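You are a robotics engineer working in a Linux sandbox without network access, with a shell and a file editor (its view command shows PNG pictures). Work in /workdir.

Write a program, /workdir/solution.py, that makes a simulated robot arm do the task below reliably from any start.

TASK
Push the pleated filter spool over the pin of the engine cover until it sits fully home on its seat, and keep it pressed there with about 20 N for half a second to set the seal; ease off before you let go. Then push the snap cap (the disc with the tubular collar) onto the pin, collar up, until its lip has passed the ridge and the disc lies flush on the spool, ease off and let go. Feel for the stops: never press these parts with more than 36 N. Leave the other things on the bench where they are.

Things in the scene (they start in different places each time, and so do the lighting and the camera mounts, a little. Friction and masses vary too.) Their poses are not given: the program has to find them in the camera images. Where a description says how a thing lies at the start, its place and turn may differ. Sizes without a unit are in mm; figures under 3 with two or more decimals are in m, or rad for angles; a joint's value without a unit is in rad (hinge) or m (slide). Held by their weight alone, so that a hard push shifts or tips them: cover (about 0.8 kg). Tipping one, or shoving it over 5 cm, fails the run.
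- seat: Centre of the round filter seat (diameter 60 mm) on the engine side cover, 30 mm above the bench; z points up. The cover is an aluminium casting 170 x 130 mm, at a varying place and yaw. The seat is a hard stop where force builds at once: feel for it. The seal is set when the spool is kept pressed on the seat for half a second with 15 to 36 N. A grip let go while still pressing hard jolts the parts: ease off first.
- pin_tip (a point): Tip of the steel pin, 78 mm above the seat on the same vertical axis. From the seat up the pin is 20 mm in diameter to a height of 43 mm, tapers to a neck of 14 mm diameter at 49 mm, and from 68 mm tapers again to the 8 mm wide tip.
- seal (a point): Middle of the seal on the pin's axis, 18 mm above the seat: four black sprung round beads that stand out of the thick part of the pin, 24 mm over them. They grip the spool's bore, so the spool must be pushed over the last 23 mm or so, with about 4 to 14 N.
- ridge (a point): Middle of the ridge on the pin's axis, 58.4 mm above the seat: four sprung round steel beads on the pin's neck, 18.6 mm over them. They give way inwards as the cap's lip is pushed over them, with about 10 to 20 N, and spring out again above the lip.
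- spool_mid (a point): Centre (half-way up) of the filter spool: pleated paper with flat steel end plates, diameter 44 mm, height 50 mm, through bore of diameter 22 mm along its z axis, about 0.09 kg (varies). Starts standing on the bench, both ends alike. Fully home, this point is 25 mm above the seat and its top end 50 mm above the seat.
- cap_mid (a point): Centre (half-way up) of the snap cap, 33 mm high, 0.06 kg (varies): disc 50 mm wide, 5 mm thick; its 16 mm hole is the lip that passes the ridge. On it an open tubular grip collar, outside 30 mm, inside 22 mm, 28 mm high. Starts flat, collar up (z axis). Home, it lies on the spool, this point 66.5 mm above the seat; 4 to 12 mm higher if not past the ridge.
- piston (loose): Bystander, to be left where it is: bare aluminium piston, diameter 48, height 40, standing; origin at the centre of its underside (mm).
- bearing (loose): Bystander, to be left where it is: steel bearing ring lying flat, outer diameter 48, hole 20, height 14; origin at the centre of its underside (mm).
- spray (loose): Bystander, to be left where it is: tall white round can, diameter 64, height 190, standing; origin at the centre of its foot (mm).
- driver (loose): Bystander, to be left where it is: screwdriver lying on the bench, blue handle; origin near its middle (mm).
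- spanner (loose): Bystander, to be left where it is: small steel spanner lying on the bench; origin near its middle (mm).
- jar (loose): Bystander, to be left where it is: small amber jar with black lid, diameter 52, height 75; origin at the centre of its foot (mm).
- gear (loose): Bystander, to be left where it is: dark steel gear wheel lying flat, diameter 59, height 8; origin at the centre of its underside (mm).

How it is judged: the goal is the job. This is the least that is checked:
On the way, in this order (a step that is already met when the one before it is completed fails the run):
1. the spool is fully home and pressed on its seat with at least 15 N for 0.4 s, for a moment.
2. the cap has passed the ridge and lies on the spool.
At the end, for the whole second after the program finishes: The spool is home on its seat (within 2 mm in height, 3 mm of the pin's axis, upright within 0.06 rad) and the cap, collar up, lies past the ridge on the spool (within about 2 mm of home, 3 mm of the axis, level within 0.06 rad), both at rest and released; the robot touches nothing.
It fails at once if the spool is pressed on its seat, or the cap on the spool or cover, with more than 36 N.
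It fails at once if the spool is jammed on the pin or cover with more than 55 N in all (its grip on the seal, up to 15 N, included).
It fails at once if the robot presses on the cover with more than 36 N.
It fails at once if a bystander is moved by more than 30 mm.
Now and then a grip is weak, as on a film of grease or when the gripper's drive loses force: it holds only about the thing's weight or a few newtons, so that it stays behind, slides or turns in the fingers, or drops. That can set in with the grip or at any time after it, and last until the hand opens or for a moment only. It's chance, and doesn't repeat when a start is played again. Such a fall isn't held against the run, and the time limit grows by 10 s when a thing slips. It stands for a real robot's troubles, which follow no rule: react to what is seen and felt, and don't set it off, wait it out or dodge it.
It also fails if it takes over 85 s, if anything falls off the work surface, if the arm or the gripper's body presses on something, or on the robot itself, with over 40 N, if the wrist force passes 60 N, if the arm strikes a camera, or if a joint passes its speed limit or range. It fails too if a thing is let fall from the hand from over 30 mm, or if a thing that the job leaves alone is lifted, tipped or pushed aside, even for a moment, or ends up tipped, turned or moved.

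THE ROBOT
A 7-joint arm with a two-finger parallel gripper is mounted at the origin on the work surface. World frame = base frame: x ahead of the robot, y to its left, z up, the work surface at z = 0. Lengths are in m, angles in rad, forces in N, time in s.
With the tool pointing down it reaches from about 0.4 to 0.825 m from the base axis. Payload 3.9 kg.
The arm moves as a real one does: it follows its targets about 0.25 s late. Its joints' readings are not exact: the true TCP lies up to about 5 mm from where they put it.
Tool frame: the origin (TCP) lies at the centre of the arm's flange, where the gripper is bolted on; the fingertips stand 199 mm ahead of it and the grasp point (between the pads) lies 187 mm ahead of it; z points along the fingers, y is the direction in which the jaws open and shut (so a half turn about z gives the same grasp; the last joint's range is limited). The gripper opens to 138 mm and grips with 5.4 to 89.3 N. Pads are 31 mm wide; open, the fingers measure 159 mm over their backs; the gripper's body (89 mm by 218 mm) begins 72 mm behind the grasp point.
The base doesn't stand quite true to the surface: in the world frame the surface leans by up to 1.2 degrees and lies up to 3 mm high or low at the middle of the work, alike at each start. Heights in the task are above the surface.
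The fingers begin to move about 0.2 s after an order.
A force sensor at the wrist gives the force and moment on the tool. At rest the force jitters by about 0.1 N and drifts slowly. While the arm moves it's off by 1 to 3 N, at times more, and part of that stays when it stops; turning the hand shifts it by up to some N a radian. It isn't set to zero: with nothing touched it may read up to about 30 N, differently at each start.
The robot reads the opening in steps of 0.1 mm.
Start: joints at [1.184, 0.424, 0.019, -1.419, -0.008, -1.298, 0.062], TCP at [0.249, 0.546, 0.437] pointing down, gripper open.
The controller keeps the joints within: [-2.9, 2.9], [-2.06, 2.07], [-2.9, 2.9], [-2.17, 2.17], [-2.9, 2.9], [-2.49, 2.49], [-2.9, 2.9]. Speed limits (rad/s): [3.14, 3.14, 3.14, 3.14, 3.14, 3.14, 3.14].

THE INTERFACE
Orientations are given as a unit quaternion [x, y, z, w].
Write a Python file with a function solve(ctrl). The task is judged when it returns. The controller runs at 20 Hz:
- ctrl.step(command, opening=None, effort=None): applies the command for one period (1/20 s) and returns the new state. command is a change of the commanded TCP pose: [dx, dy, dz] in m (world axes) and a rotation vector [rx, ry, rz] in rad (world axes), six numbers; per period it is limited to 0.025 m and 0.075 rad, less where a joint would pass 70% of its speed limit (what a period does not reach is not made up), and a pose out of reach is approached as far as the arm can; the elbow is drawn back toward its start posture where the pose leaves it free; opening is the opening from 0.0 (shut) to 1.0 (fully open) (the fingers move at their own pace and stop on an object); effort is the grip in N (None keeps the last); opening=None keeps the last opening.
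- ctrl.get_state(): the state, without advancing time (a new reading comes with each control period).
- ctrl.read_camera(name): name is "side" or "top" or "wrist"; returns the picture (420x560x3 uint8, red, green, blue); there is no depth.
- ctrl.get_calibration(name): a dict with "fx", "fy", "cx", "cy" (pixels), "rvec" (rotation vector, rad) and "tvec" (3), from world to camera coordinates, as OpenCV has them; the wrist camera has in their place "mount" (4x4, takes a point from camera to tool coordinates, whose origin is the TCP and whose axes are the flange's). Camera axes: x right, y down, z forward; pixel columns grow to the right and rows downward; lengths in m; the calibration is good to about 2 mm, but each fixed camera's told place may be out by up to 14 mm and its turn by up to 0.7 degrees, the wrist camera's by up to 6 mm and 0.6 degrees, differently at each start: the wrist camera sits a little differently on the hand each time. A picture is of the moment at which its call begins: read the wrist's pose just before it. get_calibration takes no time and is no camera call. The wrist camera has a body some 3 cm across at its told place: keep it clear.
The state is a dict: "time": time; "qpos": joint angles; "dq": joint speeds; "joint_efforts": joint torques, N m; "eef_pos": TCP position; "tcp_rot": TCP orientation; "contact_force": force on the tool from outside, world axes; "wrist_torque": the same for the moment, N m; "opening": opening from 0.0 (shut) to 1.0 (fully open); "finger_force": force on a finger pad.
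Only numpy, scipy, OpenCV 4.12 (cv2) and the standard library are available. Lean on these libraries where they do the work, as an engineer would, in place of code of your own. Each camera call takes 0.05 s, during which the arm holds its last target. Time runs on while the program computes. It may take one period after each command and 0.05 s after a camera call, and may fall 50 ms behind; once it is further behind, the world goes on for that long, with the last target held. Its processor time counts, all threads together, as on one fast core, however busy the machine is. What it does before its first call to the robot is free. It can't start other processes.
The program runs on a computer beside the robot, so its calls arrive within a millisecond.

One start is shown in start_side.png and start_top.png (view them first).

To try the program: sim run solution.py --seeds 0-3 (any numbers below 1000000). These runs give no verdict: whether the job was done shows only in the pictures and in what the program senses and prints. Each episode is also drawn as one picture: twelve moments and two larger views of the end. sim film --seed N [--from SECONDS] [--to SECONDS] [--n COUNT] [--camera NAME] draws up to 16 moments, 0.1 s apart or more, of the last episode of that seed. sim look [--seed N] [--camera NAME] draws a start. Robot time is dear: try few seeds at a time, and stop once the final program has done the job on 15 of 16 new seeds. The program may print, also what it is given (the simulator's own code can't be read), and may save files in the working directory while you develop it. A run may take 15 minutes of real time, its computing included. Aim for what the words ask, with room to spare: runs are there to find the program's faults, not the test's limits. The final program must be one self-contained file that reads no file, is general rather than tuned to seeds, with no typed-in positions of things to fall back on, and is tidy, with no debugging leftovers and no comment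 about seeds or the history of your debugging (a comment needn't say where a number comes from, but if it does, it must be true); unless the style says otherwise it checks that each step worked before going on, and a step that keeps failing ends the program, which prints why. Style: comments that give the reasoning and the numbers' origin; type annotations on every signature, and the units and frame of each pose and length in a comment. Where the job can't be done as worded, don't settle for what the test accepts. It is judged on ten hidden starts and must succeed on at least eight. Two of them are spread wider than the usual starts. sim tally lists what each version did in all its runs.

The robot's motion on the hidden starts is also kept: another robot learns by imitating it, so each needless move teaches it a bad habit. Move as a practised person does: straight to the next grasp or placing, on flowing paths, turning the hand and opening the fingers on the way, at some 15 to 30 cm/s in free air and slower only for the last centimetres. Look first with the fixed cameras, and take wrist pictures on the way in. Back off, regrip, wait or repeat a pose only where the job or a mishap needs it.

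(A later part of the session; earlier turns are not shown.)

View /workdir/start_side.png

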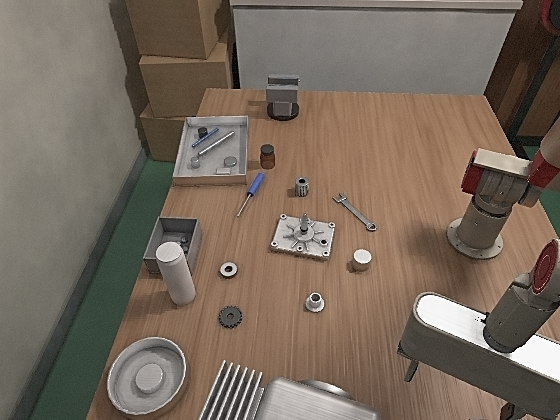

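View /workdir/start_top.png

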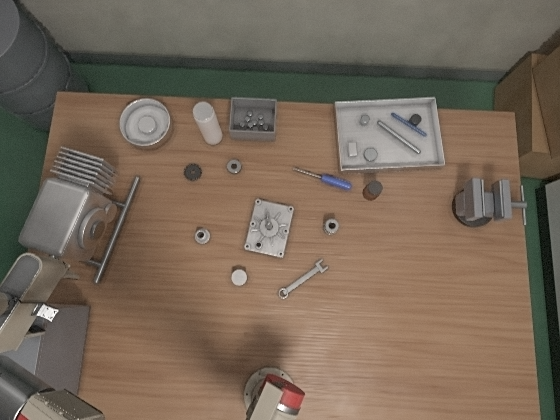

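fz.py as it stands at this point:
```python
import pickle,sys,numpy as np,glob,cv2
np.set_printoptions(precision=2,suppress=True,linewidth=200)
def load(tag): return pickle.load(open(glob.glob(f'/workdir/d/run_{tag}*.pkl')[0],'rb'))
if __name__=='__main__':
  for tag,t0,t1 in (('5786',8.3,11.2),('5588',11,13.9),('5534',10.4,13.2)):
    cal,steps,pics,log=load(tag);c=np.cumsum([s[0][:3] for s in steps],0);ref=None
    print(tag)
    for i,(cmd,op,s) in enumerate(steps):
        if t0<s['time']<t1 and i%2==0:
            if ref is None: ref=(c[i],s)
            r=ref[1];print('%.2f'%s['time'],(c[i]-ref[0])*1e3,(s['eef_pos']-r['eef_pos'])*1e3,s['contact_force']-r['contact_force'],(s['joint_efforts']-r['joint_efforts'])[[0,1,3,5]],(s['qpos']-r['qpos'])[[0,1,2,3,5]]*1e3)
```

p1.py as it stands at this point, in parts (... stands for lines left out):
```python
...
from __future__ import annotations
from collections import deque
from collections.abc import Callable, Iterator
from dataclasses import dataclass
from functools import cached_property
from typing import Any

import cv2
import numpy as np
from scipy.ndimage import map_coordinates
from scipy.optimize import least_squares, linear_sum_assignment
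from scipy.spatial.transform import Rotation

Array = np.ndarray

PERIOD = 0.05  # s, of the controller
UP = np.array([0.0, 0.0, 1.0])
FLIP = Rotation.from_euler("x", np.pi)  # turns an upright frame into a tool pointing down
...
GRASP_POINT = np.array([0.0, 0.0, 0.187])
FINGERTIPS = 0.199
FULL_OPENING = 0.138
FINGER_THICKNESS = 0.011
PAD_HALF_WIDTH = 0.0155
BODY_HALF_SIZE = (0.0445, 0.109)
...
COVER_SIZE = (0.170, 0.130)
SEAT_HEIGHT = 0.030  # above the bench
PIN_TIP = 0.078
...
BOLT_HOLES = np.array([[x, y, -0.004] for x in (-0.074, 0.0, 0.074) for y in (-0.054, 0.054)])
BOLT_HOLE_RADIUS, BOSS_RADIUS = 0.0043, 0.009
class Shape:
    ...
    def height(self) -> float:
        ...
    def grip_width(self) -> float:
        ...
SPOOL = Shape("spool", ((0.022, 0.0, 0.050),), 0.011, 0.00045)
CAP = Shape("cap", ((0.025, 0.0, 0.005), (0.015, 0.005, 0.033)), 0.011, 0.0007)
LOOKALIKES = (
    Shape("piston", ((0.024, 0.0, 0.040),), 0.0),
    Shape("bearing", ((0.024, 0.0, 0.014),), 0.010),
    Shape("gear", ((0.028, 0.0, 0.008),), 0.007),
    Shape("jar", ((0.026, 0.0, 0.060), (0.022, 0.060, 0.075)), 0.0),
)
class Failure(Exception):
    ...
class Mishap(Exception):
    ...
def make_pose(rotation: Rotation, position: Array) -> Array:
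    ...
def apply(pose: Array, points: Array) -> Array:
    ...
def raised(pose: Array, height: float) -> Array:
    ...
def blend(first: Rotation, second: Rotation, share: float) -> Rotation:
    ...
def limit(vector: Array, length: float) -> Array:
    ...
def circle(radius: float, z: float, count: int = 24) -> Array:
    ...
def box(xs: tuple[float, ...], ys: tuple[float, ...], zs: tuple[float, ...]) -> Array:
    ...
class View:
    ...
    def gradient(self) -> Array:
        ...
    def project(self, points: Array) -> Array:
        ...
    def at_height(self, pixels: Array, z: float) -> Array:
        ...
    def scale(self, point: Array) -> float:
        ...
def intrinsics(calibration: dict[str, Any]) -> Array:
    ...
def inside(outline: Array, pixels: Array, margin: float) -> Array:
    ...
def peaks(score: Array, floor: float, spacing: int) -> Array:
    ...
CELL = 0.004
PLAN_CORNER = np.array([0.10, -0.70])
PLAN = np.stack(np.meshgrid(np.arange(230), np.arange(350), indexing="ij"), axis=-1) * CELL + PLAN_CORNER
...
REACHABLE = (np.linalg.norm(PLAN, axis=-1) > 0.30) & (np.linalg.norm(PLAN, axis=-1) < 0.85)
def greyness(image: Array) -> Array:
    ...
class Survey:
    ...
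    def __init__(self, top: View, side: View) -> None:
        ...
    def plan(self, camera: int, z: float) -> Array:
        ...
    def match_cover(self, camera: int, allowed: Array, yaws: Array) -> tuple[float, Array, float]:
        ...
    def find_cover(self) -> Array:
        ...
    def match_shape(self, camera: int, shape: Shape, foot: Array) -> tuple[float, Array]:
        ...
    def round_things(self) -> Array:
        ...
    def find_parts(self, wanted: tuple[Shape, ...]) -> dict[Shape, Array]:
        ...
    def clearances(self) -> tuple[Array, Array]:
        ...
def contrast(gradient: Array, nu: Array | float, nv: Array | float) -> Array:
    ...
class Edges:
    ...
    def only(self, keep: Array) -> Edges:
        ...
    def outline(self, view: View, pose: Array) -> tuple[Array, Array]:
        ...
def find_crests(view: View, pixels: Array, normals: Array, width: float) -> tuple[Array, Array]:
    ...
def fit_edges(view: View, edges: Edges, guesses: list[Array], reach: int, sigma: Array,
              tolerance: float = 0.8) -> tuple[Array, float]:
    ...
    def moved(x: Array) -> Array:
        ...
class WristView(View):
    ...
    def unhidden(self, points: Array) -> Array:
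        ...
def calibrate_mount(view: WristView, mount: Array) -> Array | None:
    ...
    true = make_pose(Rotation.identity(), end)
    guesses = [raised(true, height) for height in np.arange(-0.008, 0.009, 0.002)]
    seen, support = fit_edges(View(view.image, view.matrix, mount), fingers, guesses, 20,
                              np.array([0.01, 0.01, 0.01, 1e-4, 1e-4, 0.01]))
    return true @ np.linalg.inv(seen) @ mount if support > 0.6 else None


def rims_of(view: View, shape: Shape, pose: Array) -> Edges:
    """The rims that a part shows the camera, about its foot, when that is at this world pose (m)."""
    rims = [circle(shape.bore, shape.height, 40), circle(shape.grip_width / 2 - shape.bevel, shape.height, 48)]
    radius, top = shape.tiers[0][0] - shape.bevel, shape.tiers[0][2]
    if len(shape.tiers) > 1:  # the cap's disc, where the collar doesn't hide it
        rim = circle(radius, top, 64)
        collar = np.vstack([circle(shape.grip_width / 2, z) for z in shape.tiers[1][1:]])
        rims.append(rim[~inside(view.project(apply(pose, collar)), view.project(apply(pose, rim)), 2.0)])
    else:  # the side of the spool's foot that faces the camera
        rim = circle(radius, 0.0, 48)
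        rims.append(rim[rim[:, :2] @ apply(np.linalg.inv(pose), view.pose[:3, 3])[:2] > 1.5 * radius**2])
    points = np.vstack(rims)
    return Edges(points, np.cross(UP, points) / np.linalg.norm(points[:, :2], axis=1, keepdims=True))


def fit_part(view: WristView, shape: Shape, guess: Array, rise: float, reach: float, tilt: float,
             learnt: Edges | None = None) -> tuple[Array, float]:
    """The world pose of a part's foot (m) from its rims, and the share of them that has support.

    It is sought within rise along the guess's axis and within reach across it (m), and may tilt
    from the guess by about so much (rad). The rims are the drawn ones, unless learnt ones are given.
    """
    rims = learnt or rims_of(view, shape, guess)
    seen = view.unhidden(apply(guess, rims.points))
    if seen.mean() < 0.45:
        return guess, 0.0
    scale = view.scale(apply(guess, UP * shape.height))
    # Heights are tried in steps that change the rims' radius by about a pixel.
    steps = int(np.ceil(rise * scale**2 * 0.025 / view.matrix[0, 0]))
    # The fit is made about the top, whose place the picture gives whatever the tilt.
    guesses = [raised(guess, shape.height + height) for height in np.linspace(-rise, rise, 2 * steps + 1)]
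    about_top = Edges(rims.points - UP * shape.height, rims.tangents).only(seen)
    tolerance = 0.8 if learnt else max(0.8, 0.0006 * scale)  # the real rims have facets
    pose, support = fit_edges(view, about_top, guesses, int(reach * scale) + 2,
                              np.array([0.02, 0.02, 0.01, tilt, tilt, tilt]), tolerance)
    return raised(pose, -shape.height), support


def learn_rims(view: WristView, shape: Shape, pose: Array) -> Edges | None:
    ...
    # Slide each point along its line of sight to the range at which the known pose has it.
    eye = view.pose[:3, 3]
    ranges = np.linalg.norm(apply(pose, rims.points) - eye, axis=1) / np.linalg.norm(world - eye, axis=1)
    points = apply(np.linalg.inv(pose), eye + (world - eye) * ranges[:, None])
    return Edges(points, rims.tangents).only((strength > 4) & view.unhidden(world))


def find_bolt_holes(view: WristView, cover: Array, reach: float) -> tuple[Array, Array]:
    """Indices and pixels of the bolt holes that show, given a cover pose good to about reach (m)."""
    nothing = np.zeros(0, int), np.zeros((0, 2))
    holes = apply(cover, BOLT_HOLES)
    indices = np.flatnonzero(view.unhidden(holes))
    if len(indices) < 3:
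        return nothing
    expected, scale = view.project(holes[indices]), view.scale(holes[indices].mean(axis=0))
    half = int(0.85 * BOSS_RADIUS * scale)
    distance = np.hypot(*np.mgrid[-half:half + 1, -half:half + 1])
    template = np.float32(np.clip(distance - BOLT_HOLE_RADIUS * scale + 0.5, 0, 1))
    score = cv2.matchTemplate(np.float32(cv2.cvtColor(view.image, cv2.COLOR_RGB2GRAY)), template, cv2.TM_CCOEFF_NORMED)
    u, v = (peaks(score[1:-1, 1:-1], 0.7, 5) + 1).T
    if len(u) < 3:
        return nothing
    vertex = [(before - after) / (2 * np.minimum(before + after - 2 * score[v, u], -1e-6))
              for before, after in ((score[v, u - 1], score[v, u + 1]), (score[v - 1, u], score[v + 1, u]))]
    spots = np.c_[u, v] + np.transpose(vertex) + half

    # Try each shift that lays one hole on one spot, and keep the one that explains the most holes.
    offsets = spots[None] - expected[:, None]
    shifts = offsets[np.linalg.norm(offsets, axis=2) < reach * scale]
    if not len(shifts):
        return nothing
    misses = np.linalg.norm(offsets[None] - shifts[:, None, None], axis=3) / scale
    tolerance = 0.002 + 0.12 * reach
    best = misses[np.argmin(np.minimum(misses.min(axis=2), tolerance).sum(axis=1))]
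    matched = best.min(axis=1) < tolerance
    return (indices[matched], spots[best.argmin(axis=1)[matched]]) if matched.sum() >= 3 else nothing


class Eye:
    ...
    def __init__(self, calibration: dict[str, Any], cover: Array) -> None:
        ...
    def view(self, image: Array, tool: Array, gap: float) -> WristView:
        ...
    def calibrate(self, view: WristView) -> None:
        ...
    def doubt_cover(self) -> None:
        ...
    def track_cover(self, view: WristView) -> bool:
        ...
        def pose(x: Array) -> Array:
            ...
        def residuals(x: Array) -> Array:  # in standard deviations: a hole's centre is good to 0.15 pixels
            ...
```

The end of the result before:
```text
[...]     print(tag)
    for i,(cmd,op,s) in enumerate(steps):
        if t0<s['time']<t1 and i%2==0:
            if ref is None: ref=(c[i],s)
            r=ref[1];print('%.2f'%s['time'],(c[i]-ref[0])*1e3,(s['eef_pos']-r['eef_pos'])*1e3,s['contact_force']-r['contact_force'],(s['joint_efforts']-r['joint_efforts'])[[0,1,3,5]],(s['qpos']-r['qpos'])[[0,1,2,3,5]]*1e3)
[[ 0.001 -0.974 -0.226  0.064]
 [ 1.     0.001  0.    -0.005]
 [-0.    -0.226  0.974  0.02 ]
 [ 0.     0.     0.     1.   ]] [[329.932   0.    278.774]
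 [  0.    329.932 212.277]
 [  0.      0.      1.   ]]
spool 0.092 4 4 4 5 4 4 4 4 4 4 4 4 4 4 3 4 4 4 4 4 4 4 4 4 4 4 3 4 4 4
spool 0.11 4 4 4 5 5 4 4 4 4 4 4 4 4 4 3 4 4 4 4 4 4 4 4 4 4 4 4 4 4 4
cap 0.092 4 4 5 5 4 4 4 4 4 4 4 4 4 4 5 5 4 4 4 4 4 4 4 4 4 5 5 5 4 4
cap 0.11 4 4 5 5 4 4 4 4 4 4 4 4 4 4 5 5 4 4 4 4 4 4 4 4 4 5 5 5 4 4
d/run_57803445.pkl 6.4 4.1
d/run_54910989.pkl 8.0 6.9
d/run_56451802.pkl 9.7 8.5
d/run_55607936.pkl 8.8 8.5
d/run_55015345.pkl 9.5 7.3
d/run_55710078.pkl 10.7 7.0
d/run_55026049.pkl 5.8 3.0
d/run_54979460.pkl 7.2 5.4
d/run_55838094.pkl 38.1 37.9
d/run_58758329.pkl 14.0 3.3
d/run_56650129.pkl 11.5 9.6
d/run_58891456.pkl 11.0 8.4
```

```bash
cd /workdir; cp p1.py d/p1_v9.py; cp p2.py d/p2_v9.py; cat > g2.py <<'E'
from fz import *
from p1 import *
rows=[]
for tag in ('55026049','54979460','58758329','56650129','55838094'):
    cal,steps,pics,log=load(tag)
    for n,st,im in [p for p in pics if p[0]=='wrist'][-2:] if tag!='55838094' else [p for p in pics if p[0]=='wrist'][11:13]:
        v=View(im,np.eye(3),np.eye(4));g=v.gradient;gx,gy=g[...,0],g[...,2]
        m2=gx*gx+gy*gy
        w=1/(m2+10**2)
        J=cv2.blur(np.dstack([(gx*gx-gy*gy)*w,2*gx*gy*w]),(25,25))
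        e=np.hypot(J[...,0],J[...,1]);_,mx,_,loc=cv2.minMaxLoc(e)
        pk=peaks(e,0.25,25);print(tag,[(tuple(p),round(float(e[p[1],p[0]]),2)) for p in pk.tolist()])
        rows.append(np.hstack([im[...,::-1],np.dstack([np.uint8(np.clip(e*300,0,255))]*3)])[:320])
cv2.imwrite('d/a.png',np.vstack([np.hstack(rows[i:i+2]) for i in range(0,10,2)]))
E
python3 g2.py
```

View /workdir/d/a.png

```text
55026049 [((375, 0), 0.43), ((432, 26), 0.36), ((185, 59), 0.27), ((46, 78), 0.31), ((282, 119), 0.32), ((324, 121), 0.45), ((363, 123), 0.32), ((96, 148), 0.46), ((297, 149), 0.33), ((295, 181), 0.29), ((384, 186), 0.27), ((98, 201), 0.34), ((318, 205), 0.28), ((277, 208), 0.29), ((356, 211), 0.37), ((92, 236), 0.29), ((214, 242), 0.26), ((365, 243), 0.31), ((386, 265), 0.25), ((108, 283), 0.42), ((355, 283), 0.27), ((140, 285), 0.43), ((489, 289), 0.33)]
55026049 [((339, 40), 0.38), ((376, 52), 0.35), ((510, 53), 0.39), ((54, 60), 0.29), ((97, 98), 0.31), ((302, 120), 0.31), ((106, 133), 0.36), ((132, 159), 0.39), ((275, 187), 0.26), ((371, 245), 0.33), ((235, 261), 0.25), ((401, 277), 0.26), ((357, 278), 0.31), ((74, 285), 0.33), ((136, 286), 0.31), ((470, 289), 0.35)]
54979460 [((519, 128), 0.48), ((285, 132), 0.28), ((366, 142), 0.3), ((324, 161), 0.33), ((285, 165), 0.28), ((350, 184), 0.4), ((262, 191), 0.3), ((229, 198), 0.27), ((352, 222), 0.31), ((326, 245), 0.31), ((169, 247), 0.26), ((287, 250), 0.26), ((259, 273), 0.31), ((358, 296), 0.37), ((215, 308), 0.34), ((78, 311), 0.32), ((110, 311), 0.31), ((465, 314), 0.36), ((486, 314), 0.36)]
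54979460 [((0, 46), 0.46), ((559, 106), 0.47), ((447, 119), 0.47), ((130, 131), 0.73), ((349, 145), 0.3), ((196, 223), 0.3), ((248, 226), 0.33), ((217, 255), 0.26), ((242, 264), 0.25), ((360, 289), 0.29), ((213, 308), 0.36), ((75, 311), 0.34), ((110, 311), 0.33), ((141, 311), 0.35), ((515, 314), 0.37)]
58758329 [((258, 0), 0.47), ((234, 24), 0.41), ((198, 57), 0.4), ((242, 64), 0.41), ((417, 138), 0.34), ((452, 170), 0.33), ((412, 177), 0.29), ((481, 190), 0.35), ((366, 201), 0.26), ((392, 203), 0.31), ((182, 252), 0.32), ((140, 288), 0.26), ((461, 289), 0.27), ((495, 289), 0.26)]
58758329 [((538, 4), 0.25), ((559, 5), 0.26), ((223, 31), 0.43), ((261, 34), 0.3), ((200, 89), 0.28), ((369, 126), 0.28), ((224, 235), 0.26), ((465, 289), 0.34)]
56650129 [((73, 0), 0.26), ((256, 1), 0.49), ((545, 40), 0.39), ((559, 40), 0.38), ((321, 108), 0.3), ((515, 113), 0.39), ((559, 118), 0.49), ((535, 131), 0.28), ((291, 151), 0.4), ((331, 152), 0.36), ((521, 154), 0.28), ((108, 170), 0.26), ((263, 174), 0.36), ((355, 176), 0.32), ((383, 180), 0.29), ((511, 183), 0.26), ((228, 206), 0.26), ((355, 215), 0.31), ((179, 227), 0.25), ((317, 249), 0.25), ((213, 253), 0.26), ((288, 268), 0.25), ((111, 313), 0.33), ((501, 313), 0.44)]
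56650129 [((74, 0), 0.32), ((350, 13), 0.26), ((0, 20), 0.3), ((279, 40), 0.39), ((256, 51), 0.41), ((464, 67), 0.31), ((559, 87), 0.27), ((310, 124), 0.27), ((280, 147), 0.27), ((447, 152), 0.35), ((352, 171), 0.28), ((213, 253), 0.26), ((0, 302), 0.27), ((86, 311), 0.39), ((504, 312), 0.43)]
55838094 [((331, 116), 0.6), ((510, 135), 0.4), ((519, 163), 0.4), ((280, 165), 0.32), ((353, 192), 0.3), ((269, 198), 0.28), ((310, 200), 0.28), ((220, 213), 0.36), ((248, 216), 0.31), ((329, 227), 0.39), ((538, 228), 0.36), ((242, 244), 0.26), ((559, 253), 0.49), ((326, 262), 0.29), ((348, 290), 0.35), ((78, 295), 0.31), ((507, 299), 0.29), ((478, 300), 0.29), ((115, 301), 0.28)]
55838094 [((559, 0), 0.25), ((455, 139), 0.43), ((277, 154), 0.3), ((340, 181), 0.28), ((232, 193), 0.31), ((318, 198), 0.26), ((487, 202), 0.35), ((559, 222), 0.42), ((248, 261), 0.26), ((515, 267), 0.29), ((344, 281), 0.35), ((358, 289), 0.35), ((307, 290), 0.43), ((495, 294), 0.29), ((118, 301), 0.29), ((478, 302), 0.3)]
```

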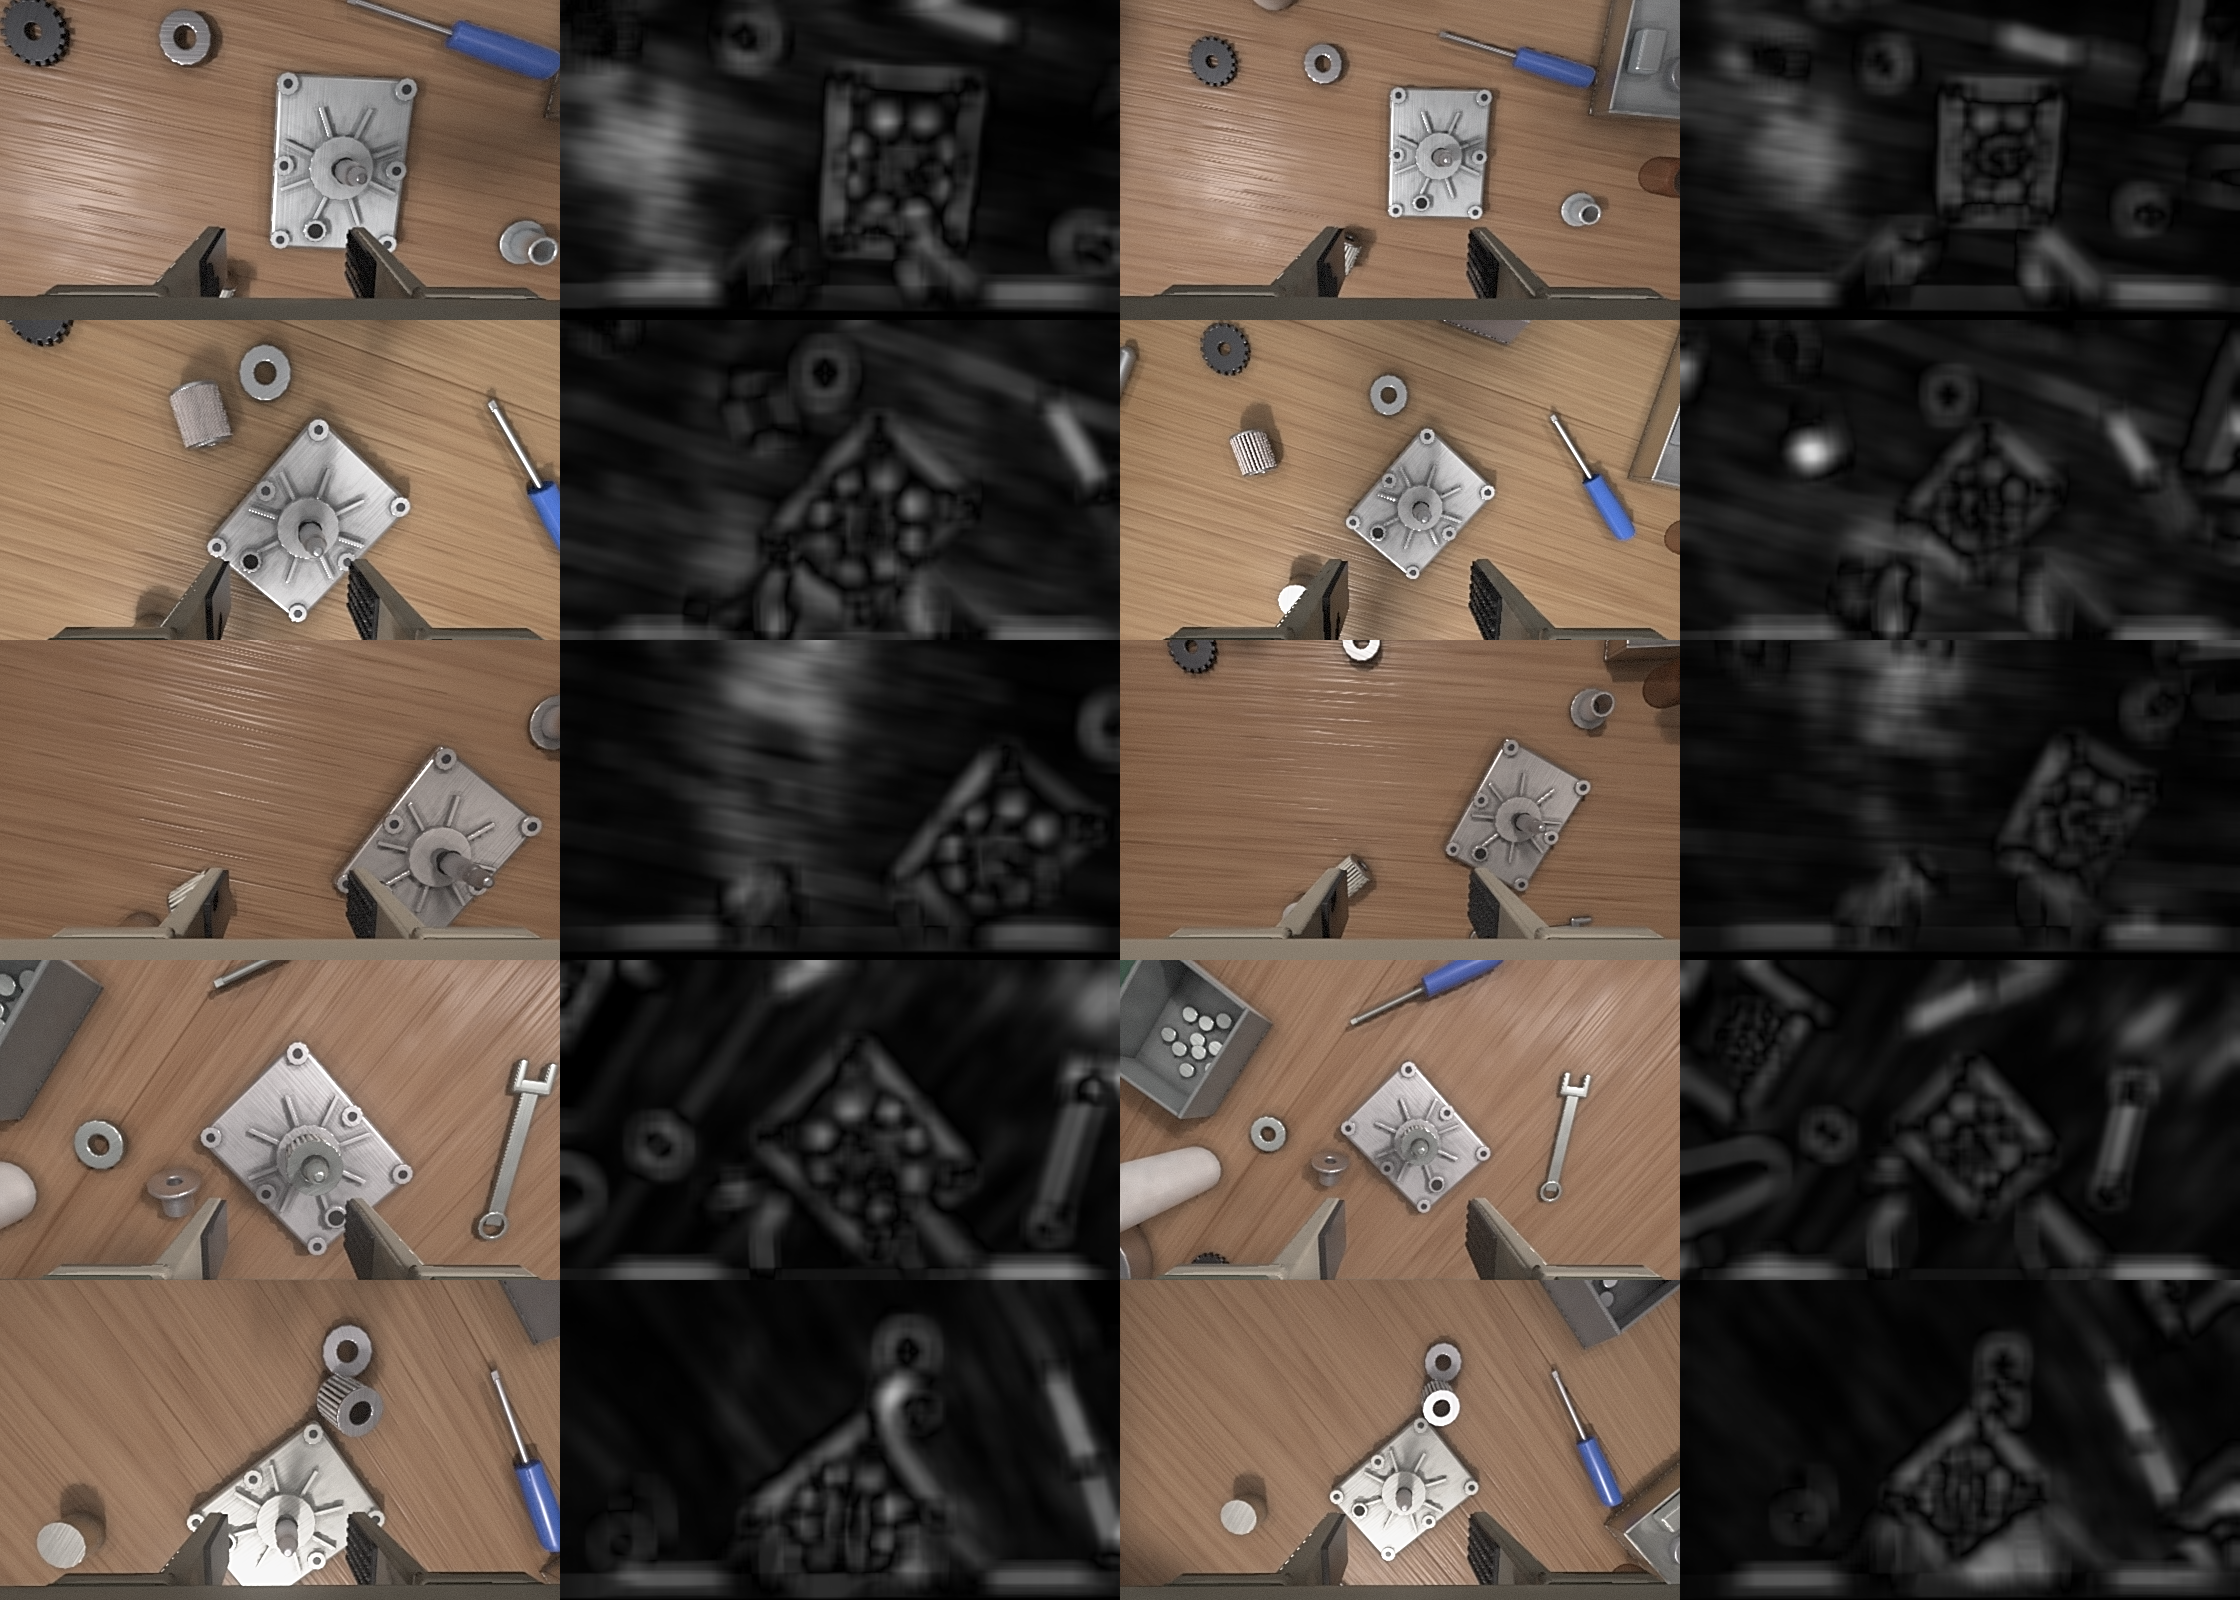

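```bash
cd /workdir; python3 - <<'E'
import re
s=open('p1.py').read()
old=s[s.index('def rims_of('):s.index('def fit_part(')]
new='''def rims_of(view: View, shape: Shape, pose: Array) -> Edges:
    """The rims that a part shows the camera, about its foot, when that is at this world pose (m)."""
    eye = apply(np.linalg.inv(pose), view.pose[:3, 3])

    def near_side(rim: Array) -> Array:
        """The points (m) of a rim at which the wall faces the camera, short of its outline."""
        return rim[rim[:, :2] @ eye[:2] > 1.5 * np.sum(rim[:, :2] ** 2, axis=1)]

    rim = circle(shape.grip_width / 2 - shape.bevel, shape.height, 48)
    rims = [circle(shape.bore, shape.height, 40), rim] if eye[2] > shape.height + 0.05 else [near_side(rim)]
    radius, top = shape.tiers[0][0] - shape.bevel, shape.tiers[0][2]
    if len(shape.tiers) > 1:  # the cap's disc, where the collar doesn't hide it
        rim = circle(radius, top, 64)
        collar = np.vstack([circle(shape.grip_width / 2, z) for z in shape.tiers[1][1:]])
        rims.append(rim[~inside(view.project(apply(pose, collar)), view.project(apply(pose, rim)), 2.0)])
    else:
        rims.append(near_side(circle(radius, 0.0, 48)))
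    points = np.vstack(rims)
    return Edges(points, np.cross(UP, points) / np.linalg.norm(points[:, :2], axis=1, keepdims=True))


'''
s=s.replace(old,new)
open('p1.py','w').write(s)
E
cat > g3.py <<'E'
from fz import *
from p1 import *
def find_pleats(view,z):
    du, dv = view.gradient[..., 0], view.gradient[..., 2]
    stripes = cv2.blur(np.dstack([du**2 - dv**2, 2 * du * dv]) / (du**2 + dv**2 + 100)[..., None], (25, 25))
    found=[]
    for u,v in peaks(np.linalg.norm(stripes,axis=2),0.4,25):
        a=np.arctan2(*stripes[v,u,::-1])/2
        p,q=view.at_height(np.array([[u,v],[u-np.sin(a),v+np.cos(a)]]),z)
        found.append((p,np.arctan2(*(q-p)[1::-1])))
    return found
def fit_lying(view,middle,heading):
    axis=np.array([np.cos(heading),np.sin(heading),0.])
    axis*=np.sign(axis@(view.pose[:3,3]-middle))
    guess=raised(make_pose(Rotation.align_vectors(axis,UP)[0],middle),-.025)
    for reach in (.015,.003):
        guess,sup=fit_part(view,SPOOL,guess,0.0,reach,0.05)
    return guess,sup
out=[]
for tag in ('55026049','54979460','58758329','56650129','55838094'):
    cal,steps,pics,log=load(tag);W=[p for p in pics if p[0]=='wrist']
    eye=Eye(cal['wrist'],np.eye(4))
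    V=[eye.view(im,make_pose(Rotation.from_quat(st['tcp_rot']),st['eef_pos']),st['opening']*.138) for n,st,im in W]
    m=calibrate_mount(V[0],eye.mount)
    for v in V[-2:]:
        v.pose=v.tool@m;im=cv2.resize(v.image[...,::-1],None,fx=2,fy=2)
        for p,h in find_pleats(v,.042):
            g,sup=fit_lying(v,p-UP*.02,h);print(tag,p*1e3,np.degrees(h).round(),apply(g,UP*.025)*1e3,g[:3,2],round(sup,2))
            for q in v.project(apply(g,rims_of(v,SPOOL,g).points)): cv2.circle(im,tuple(int(x) for x in q*2+1),1,(0,255,0),-1)
        if tag=='54979460':out.append(im[:620])
cv2.imwrite('d/a.png',np.vstack(out))
E
python3 g3.py
```

View /workdir/d/a.png

```text
55026049 [745.07   9.5   42.  ] -93.0 [742.07   7.74  21.89] [0.06 1.   0.  ] 0.08
55026049 [643.03  27.43  42.  ] -150.0 [650.66  29.77  23.76] [ 0.86  0.5  -0.03] 0.57
55026049 [577.59 219.69  42.  ] -88.0 [570.14 230.15  32.48] [ 0.01 -1.   -0.01] 0.3
55026049 [451.01 196.34  42.  ] -83.0 [458.2  179.58  25.61] [ 0.15 -0.99  0.  ] 0.25
55026049 [455.13 165.95  42.  ] -82.0 [455.13 165.95  22.  ] [ 0.14 -0.99  0.  ] 0.0
54979460 [700.31 -79.84  42.  ] -124.0 [711.88 -64.35  22.22] [0.57 0.82 0.03] 0.28
54979460 [607.76  46.89  42.  ] 131.0 [609.72  41.91  33.71] [-0.62  0.78  0.09] 0.54
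54979460 [625.3  454.23  42.  ] 168.0 [623.86 434.36  26.66] [ 0.99 -0.17  0.  ] 0.56
54979460 [ 766.77 -197.76   42.  ] -174.0 [ 771.49 -201.88   29.48] [-0.98 -0.2  -0.03] 0.27
54979460 [709.71 -70.71  42.  ] -124.0 [712.28 -62.49  21.09] [ 0.6   0.79 -0.09] 0.37
54979460 [577.49 295.03  42.  ] -151.0 [573.72 304.06   5.07] [-0.89 -0.46 -0.06] 0.43
58758329 [638.67 103.69  42.  ] -88.0 [659.67  99.99  26.99] [ 0.03 -1.    0.  ] 0.0
58758329 [617.11 119.58  42.  ] -88.0 [627.74 119.08  20.62] [-0.01 -1.   -0.03] 0.3
58758329 [588.3  107.43  42.  ] -89.0 [592.27  93.34  23.01] [-0.01 -1.   -0.01] 0.16
58758329 [651.99 128.93  42.  ] -91.0 [674.86 112.22   7.17] [ 0.03 -1.   -0.03] 0.38
56650129 [695.77 -61.97  42.  ] 63.0 [709.51 -56.13  25.78] [ 0.43  0.9  -0.04] 0.23
56650129 [ 440.04 -153.72   42.  ] 120.0 [ 447.02 -162.43   32.84] [-0.49  0.87 -0.08] 0.56
56650129 [601.04  10.75  42.  ] 149.0 [607.38   1.43  27.07] [ 0.84 -0.54 -0.02] 0.52
56650129 [345.88   3.17  42.  ] -142.0 [342.69 -16.29  27.36] [ 0.79  0.62 -0.01] 0.23
56650129 [696.94 -56.95  42.  ] 63.0 [686.12 -42.95  30.08] [ 0.48  0.88 -0.01] 0.33
56650129 [213.89  -5.65  42.  ] -142.0 [193.35  -0.09  21.82] [ 0.83  0.56 -0.03] 0.0
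55838094 [732.75 -11.29  42.  ] -97.0 [717.39 -16.82  32.96] [0.15 0.99 0.08] 0.16
55838094 [492.82  98.78  42.  ] -176.0 [493.38  85.68  27.88] [0.99 0.08 0.09] 0.0
55838094 [618.08 -22.24  42.  ] -93.0 [626.31 -48.42  15.6 ] [0.01 1.   0.03] 0.0
55838094 [615.78 113.18  42.  ] -121.0 [618.12  94.5   23.33] [ 0.45  0.89 -0.03] 0.45
55838094 [734.18  20.19  42.  ] -96.0 [721.57  15.43  20.95] [0.14 0.99 0.05] 0.25
55838094 [732.64 -11.14  42.  ] -97.0 [722.47  -1.88  14.51] [0.08 1.   0.04] 0.22
55838094 [634.82  21.82  42.  ] -92.0 [649.29  23.4   25.94] [0.06 1.   0.01] 0.35
```

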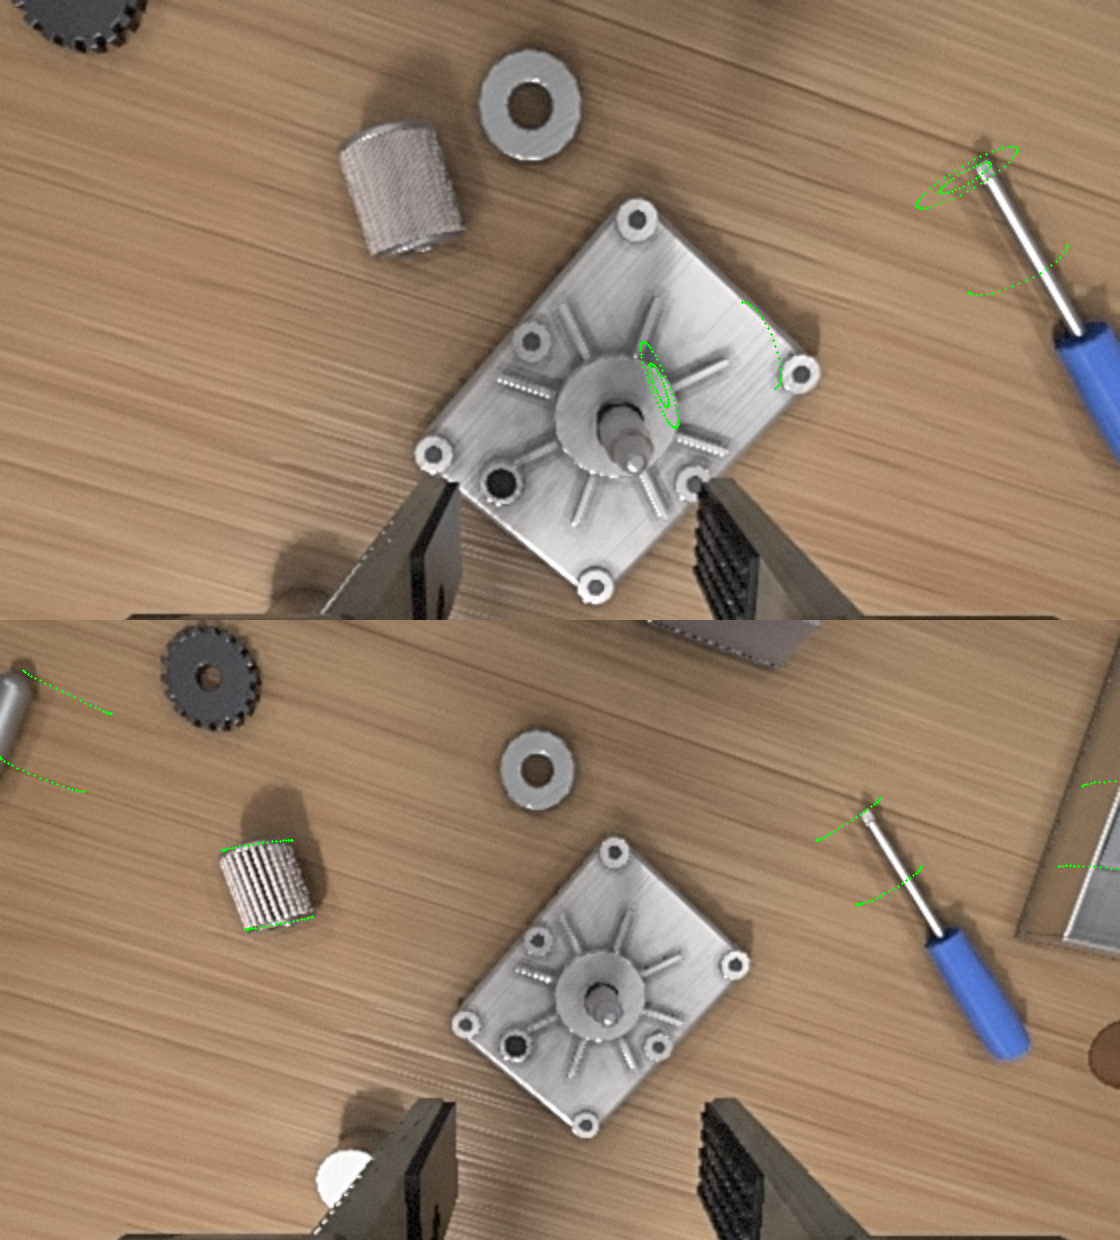

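```bash
cd /workdir; cp d/p1_v9.py p1.py; python3 - <<'E'
s=open('p1.py').read()
new='''def find_lying_spool(view: WristView, around: Array, reach: float) -> tuple[Array, float] | None:
    """The middle (world, m) and heading (rad) of the spool on its side, from the stripes of its pleats.

    It is sought within reach (m) of a world point at the height of its axis. While it rolls, its
    pleats are blurred and it isn't found.
    """
    cell, radius = 0.0012, SPOOL.grip_width / 2  # m: four cells to a pleat
    steps = np.arange(-reach, reach, cell)
    grid = around + np.stack(np.meshgrid(steps, steps, 0.0, indexing="ij"), axis=-1)[:, :, 0]
    plan = cv2.remap(cv2.cvtColor(view.image, cv2.COLOR_RGB2GRAY), np.float32(view.project(grid)), None, cv2.INTER_LINEAR)
    dx, dy = np.gradient(cv2.GaussianBlur(np.float32(plan), (0, 0), 0.6))
    # Squared as complex numbers, the slopes on both sides of a stripe agree. Only pleats keep
    # that up over 36 mm: they score 0.6 or more, and wood grain, ribs and tools less than 0.45.
    slopes = (dx + 1j * dy) ** 2 / (dx**2 + dy**2 + 10.0**2)
    slopes *= view.unhidden(grid.reshape(-1, 3)).reshape(slopes.shape)
    stripes = uniform_filter(slopes, round(0.036 / cell))
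    best = np.unravel_index(np.abs(stripes).argmax(), stripes.shape)
    dbg("lying", np.abs(stripes[best]), grid[best] * 1e3)
    if np.abs(stripes[best]) < 0.5:
        return None
    weight = np.maximum((stripes / stripes[best]).real - 0.5, 0) * (np.linalg.norm(grid - grid[best], axis=2) < 0.03)
    middle, heading = np.average(grid.reshape(-1, 3), axis=0, weights=weight.ravel()), (np.angle(stripes[best]) + np.pi) / 2
    # The pleats that show lie about 0.8 radii nearer the camera than the axis, which shifts them along it.
    axis, sight = np.array([np.cos(heading), np.sin(heading), 0.0]), view.pose[:3, 3] - middle
    return middle + axis * 0.8 * radius * (sight @ axis) / np.linalg.norm(np.cross(sight, axis)), float(heading)


'''
s=s.replace('def find_bolt_holes(',new+'def find_bolt_holes(').replace('import map_coordinates','import map_coordinates, uniform_filter')
open('p1.py','w').write(s)
E
cat > g3.py <<'E'
from fz import *
import p1,time
from p1 import *
p1.dbg=print
out=[]
for tag in ('55026049','54979460','58758329','56650129','55838094','58891456'):
    cal,steps,pics,log=load(tag);W=[p for p in pics if p[0]=='wrist']
    eye=Eye(cal['wrist'],np.eye(4))
    V=[eye.view(im,make_pose(Rotation.from_quat(st['tcp_rot']),st['eef_pos']),st['opening']*.138) for n,st,im in W]
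    m=calibrate_mount(V[0],eye.mount)
    print(tag)
    for v in V[-2:]+V[1:4]:
        v.pose=v.tool@m;t=time.process_time()
        r=find_lying_spool(v,np.r_[v.tool[:2,3],.022],.25)
        if r: print('   ',r[0]*1e3,np.degrees(r[1]),time.process_time()-t, v.project(r[0]))
E
python3 g3.py
```

```text
55026049
lying 0.41621122 [581.56 232.84  22.  ]
lying 0.3542682 [573.07 264.57  22.  ]
lying 0.45313197 [350.3  588.14  22.  ]
lying 0.43957344 [323.38 547.89  22.  ]
lying 0.24227911 [562.59  67.18  22.  ]
54979460
lying 0.38723755 [711.79 -83.19  22.  ]
lying 0.7011433 [573.81 302.13  22.  ]
    [572.93 300.12  22.  ] 37.436215614421116 0.3005451800000003 [131.75 133.48]
lying 0.50615144 [357.89 586.76  22.  ]
    [360.63 591.75  22.  ] 76.26803695176176 0.30004962000000024 [340.64 117.74]
lying 0.42556915 [383.37 541.62  22.  ]
lying 0.405804 [388.71 533.2   22.  ]
58758329
lying 0.36740717 [591.35 105.9   22.  ]
lying 0.39065465 [662.02 128.58  22.  ]
lying 0.48289183 [417.26 491.74  22.  ]
lying 0.6066017 [534.68 446.36  22.  ]
    [534.23 445.54  22.  ] 90.34813041628455 0.3274419799999997 [400.76  54.88]
lying 0.5617602 [577.67 368.21  22.  ]
    [574.32 364.5   22.  ] 91.21413693133964 0.3269611000000001 [386.8   32.11]
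56650129
lying 0.29534286 [705.51 -49.3   22.  ]
lying 0.3658997 [703.55 -56.68  22.  ]
lying 0.23239188 [532.34 113.87  22.  ]
lying 0.42039338 [700.88 -78.88  22.  ]
lying 0.2810274 [416.01 -93.52  22.  ]
55838094
lying 0.36750698 [740.45 -22.94  22.  ]
lying 0.3231291 [739.76 -16.21  22.  ]
lying 0.45186776 [434.96 529.44  22.  ]
lying 0.3908837 [505.56 497.92  22.  ]
lying 0.35426682 [456.32 168.41  22.  ]
58891456
lying 0.22372898 [592.4  107.54  22.  ]
lying 0.29085025 [ 666.1  -159.34   22.  ]
lying 0.45865798 [320.29 567.11  22.  ]
lying 0.51102215 [383.8  547.24  22.  ]
    [383.54 543.58  22.  ] 163.47612450091634 0.30388227999999984 [295.26 124.62]
lying 0.44174936 [580.95 494.8   22.  ]
```

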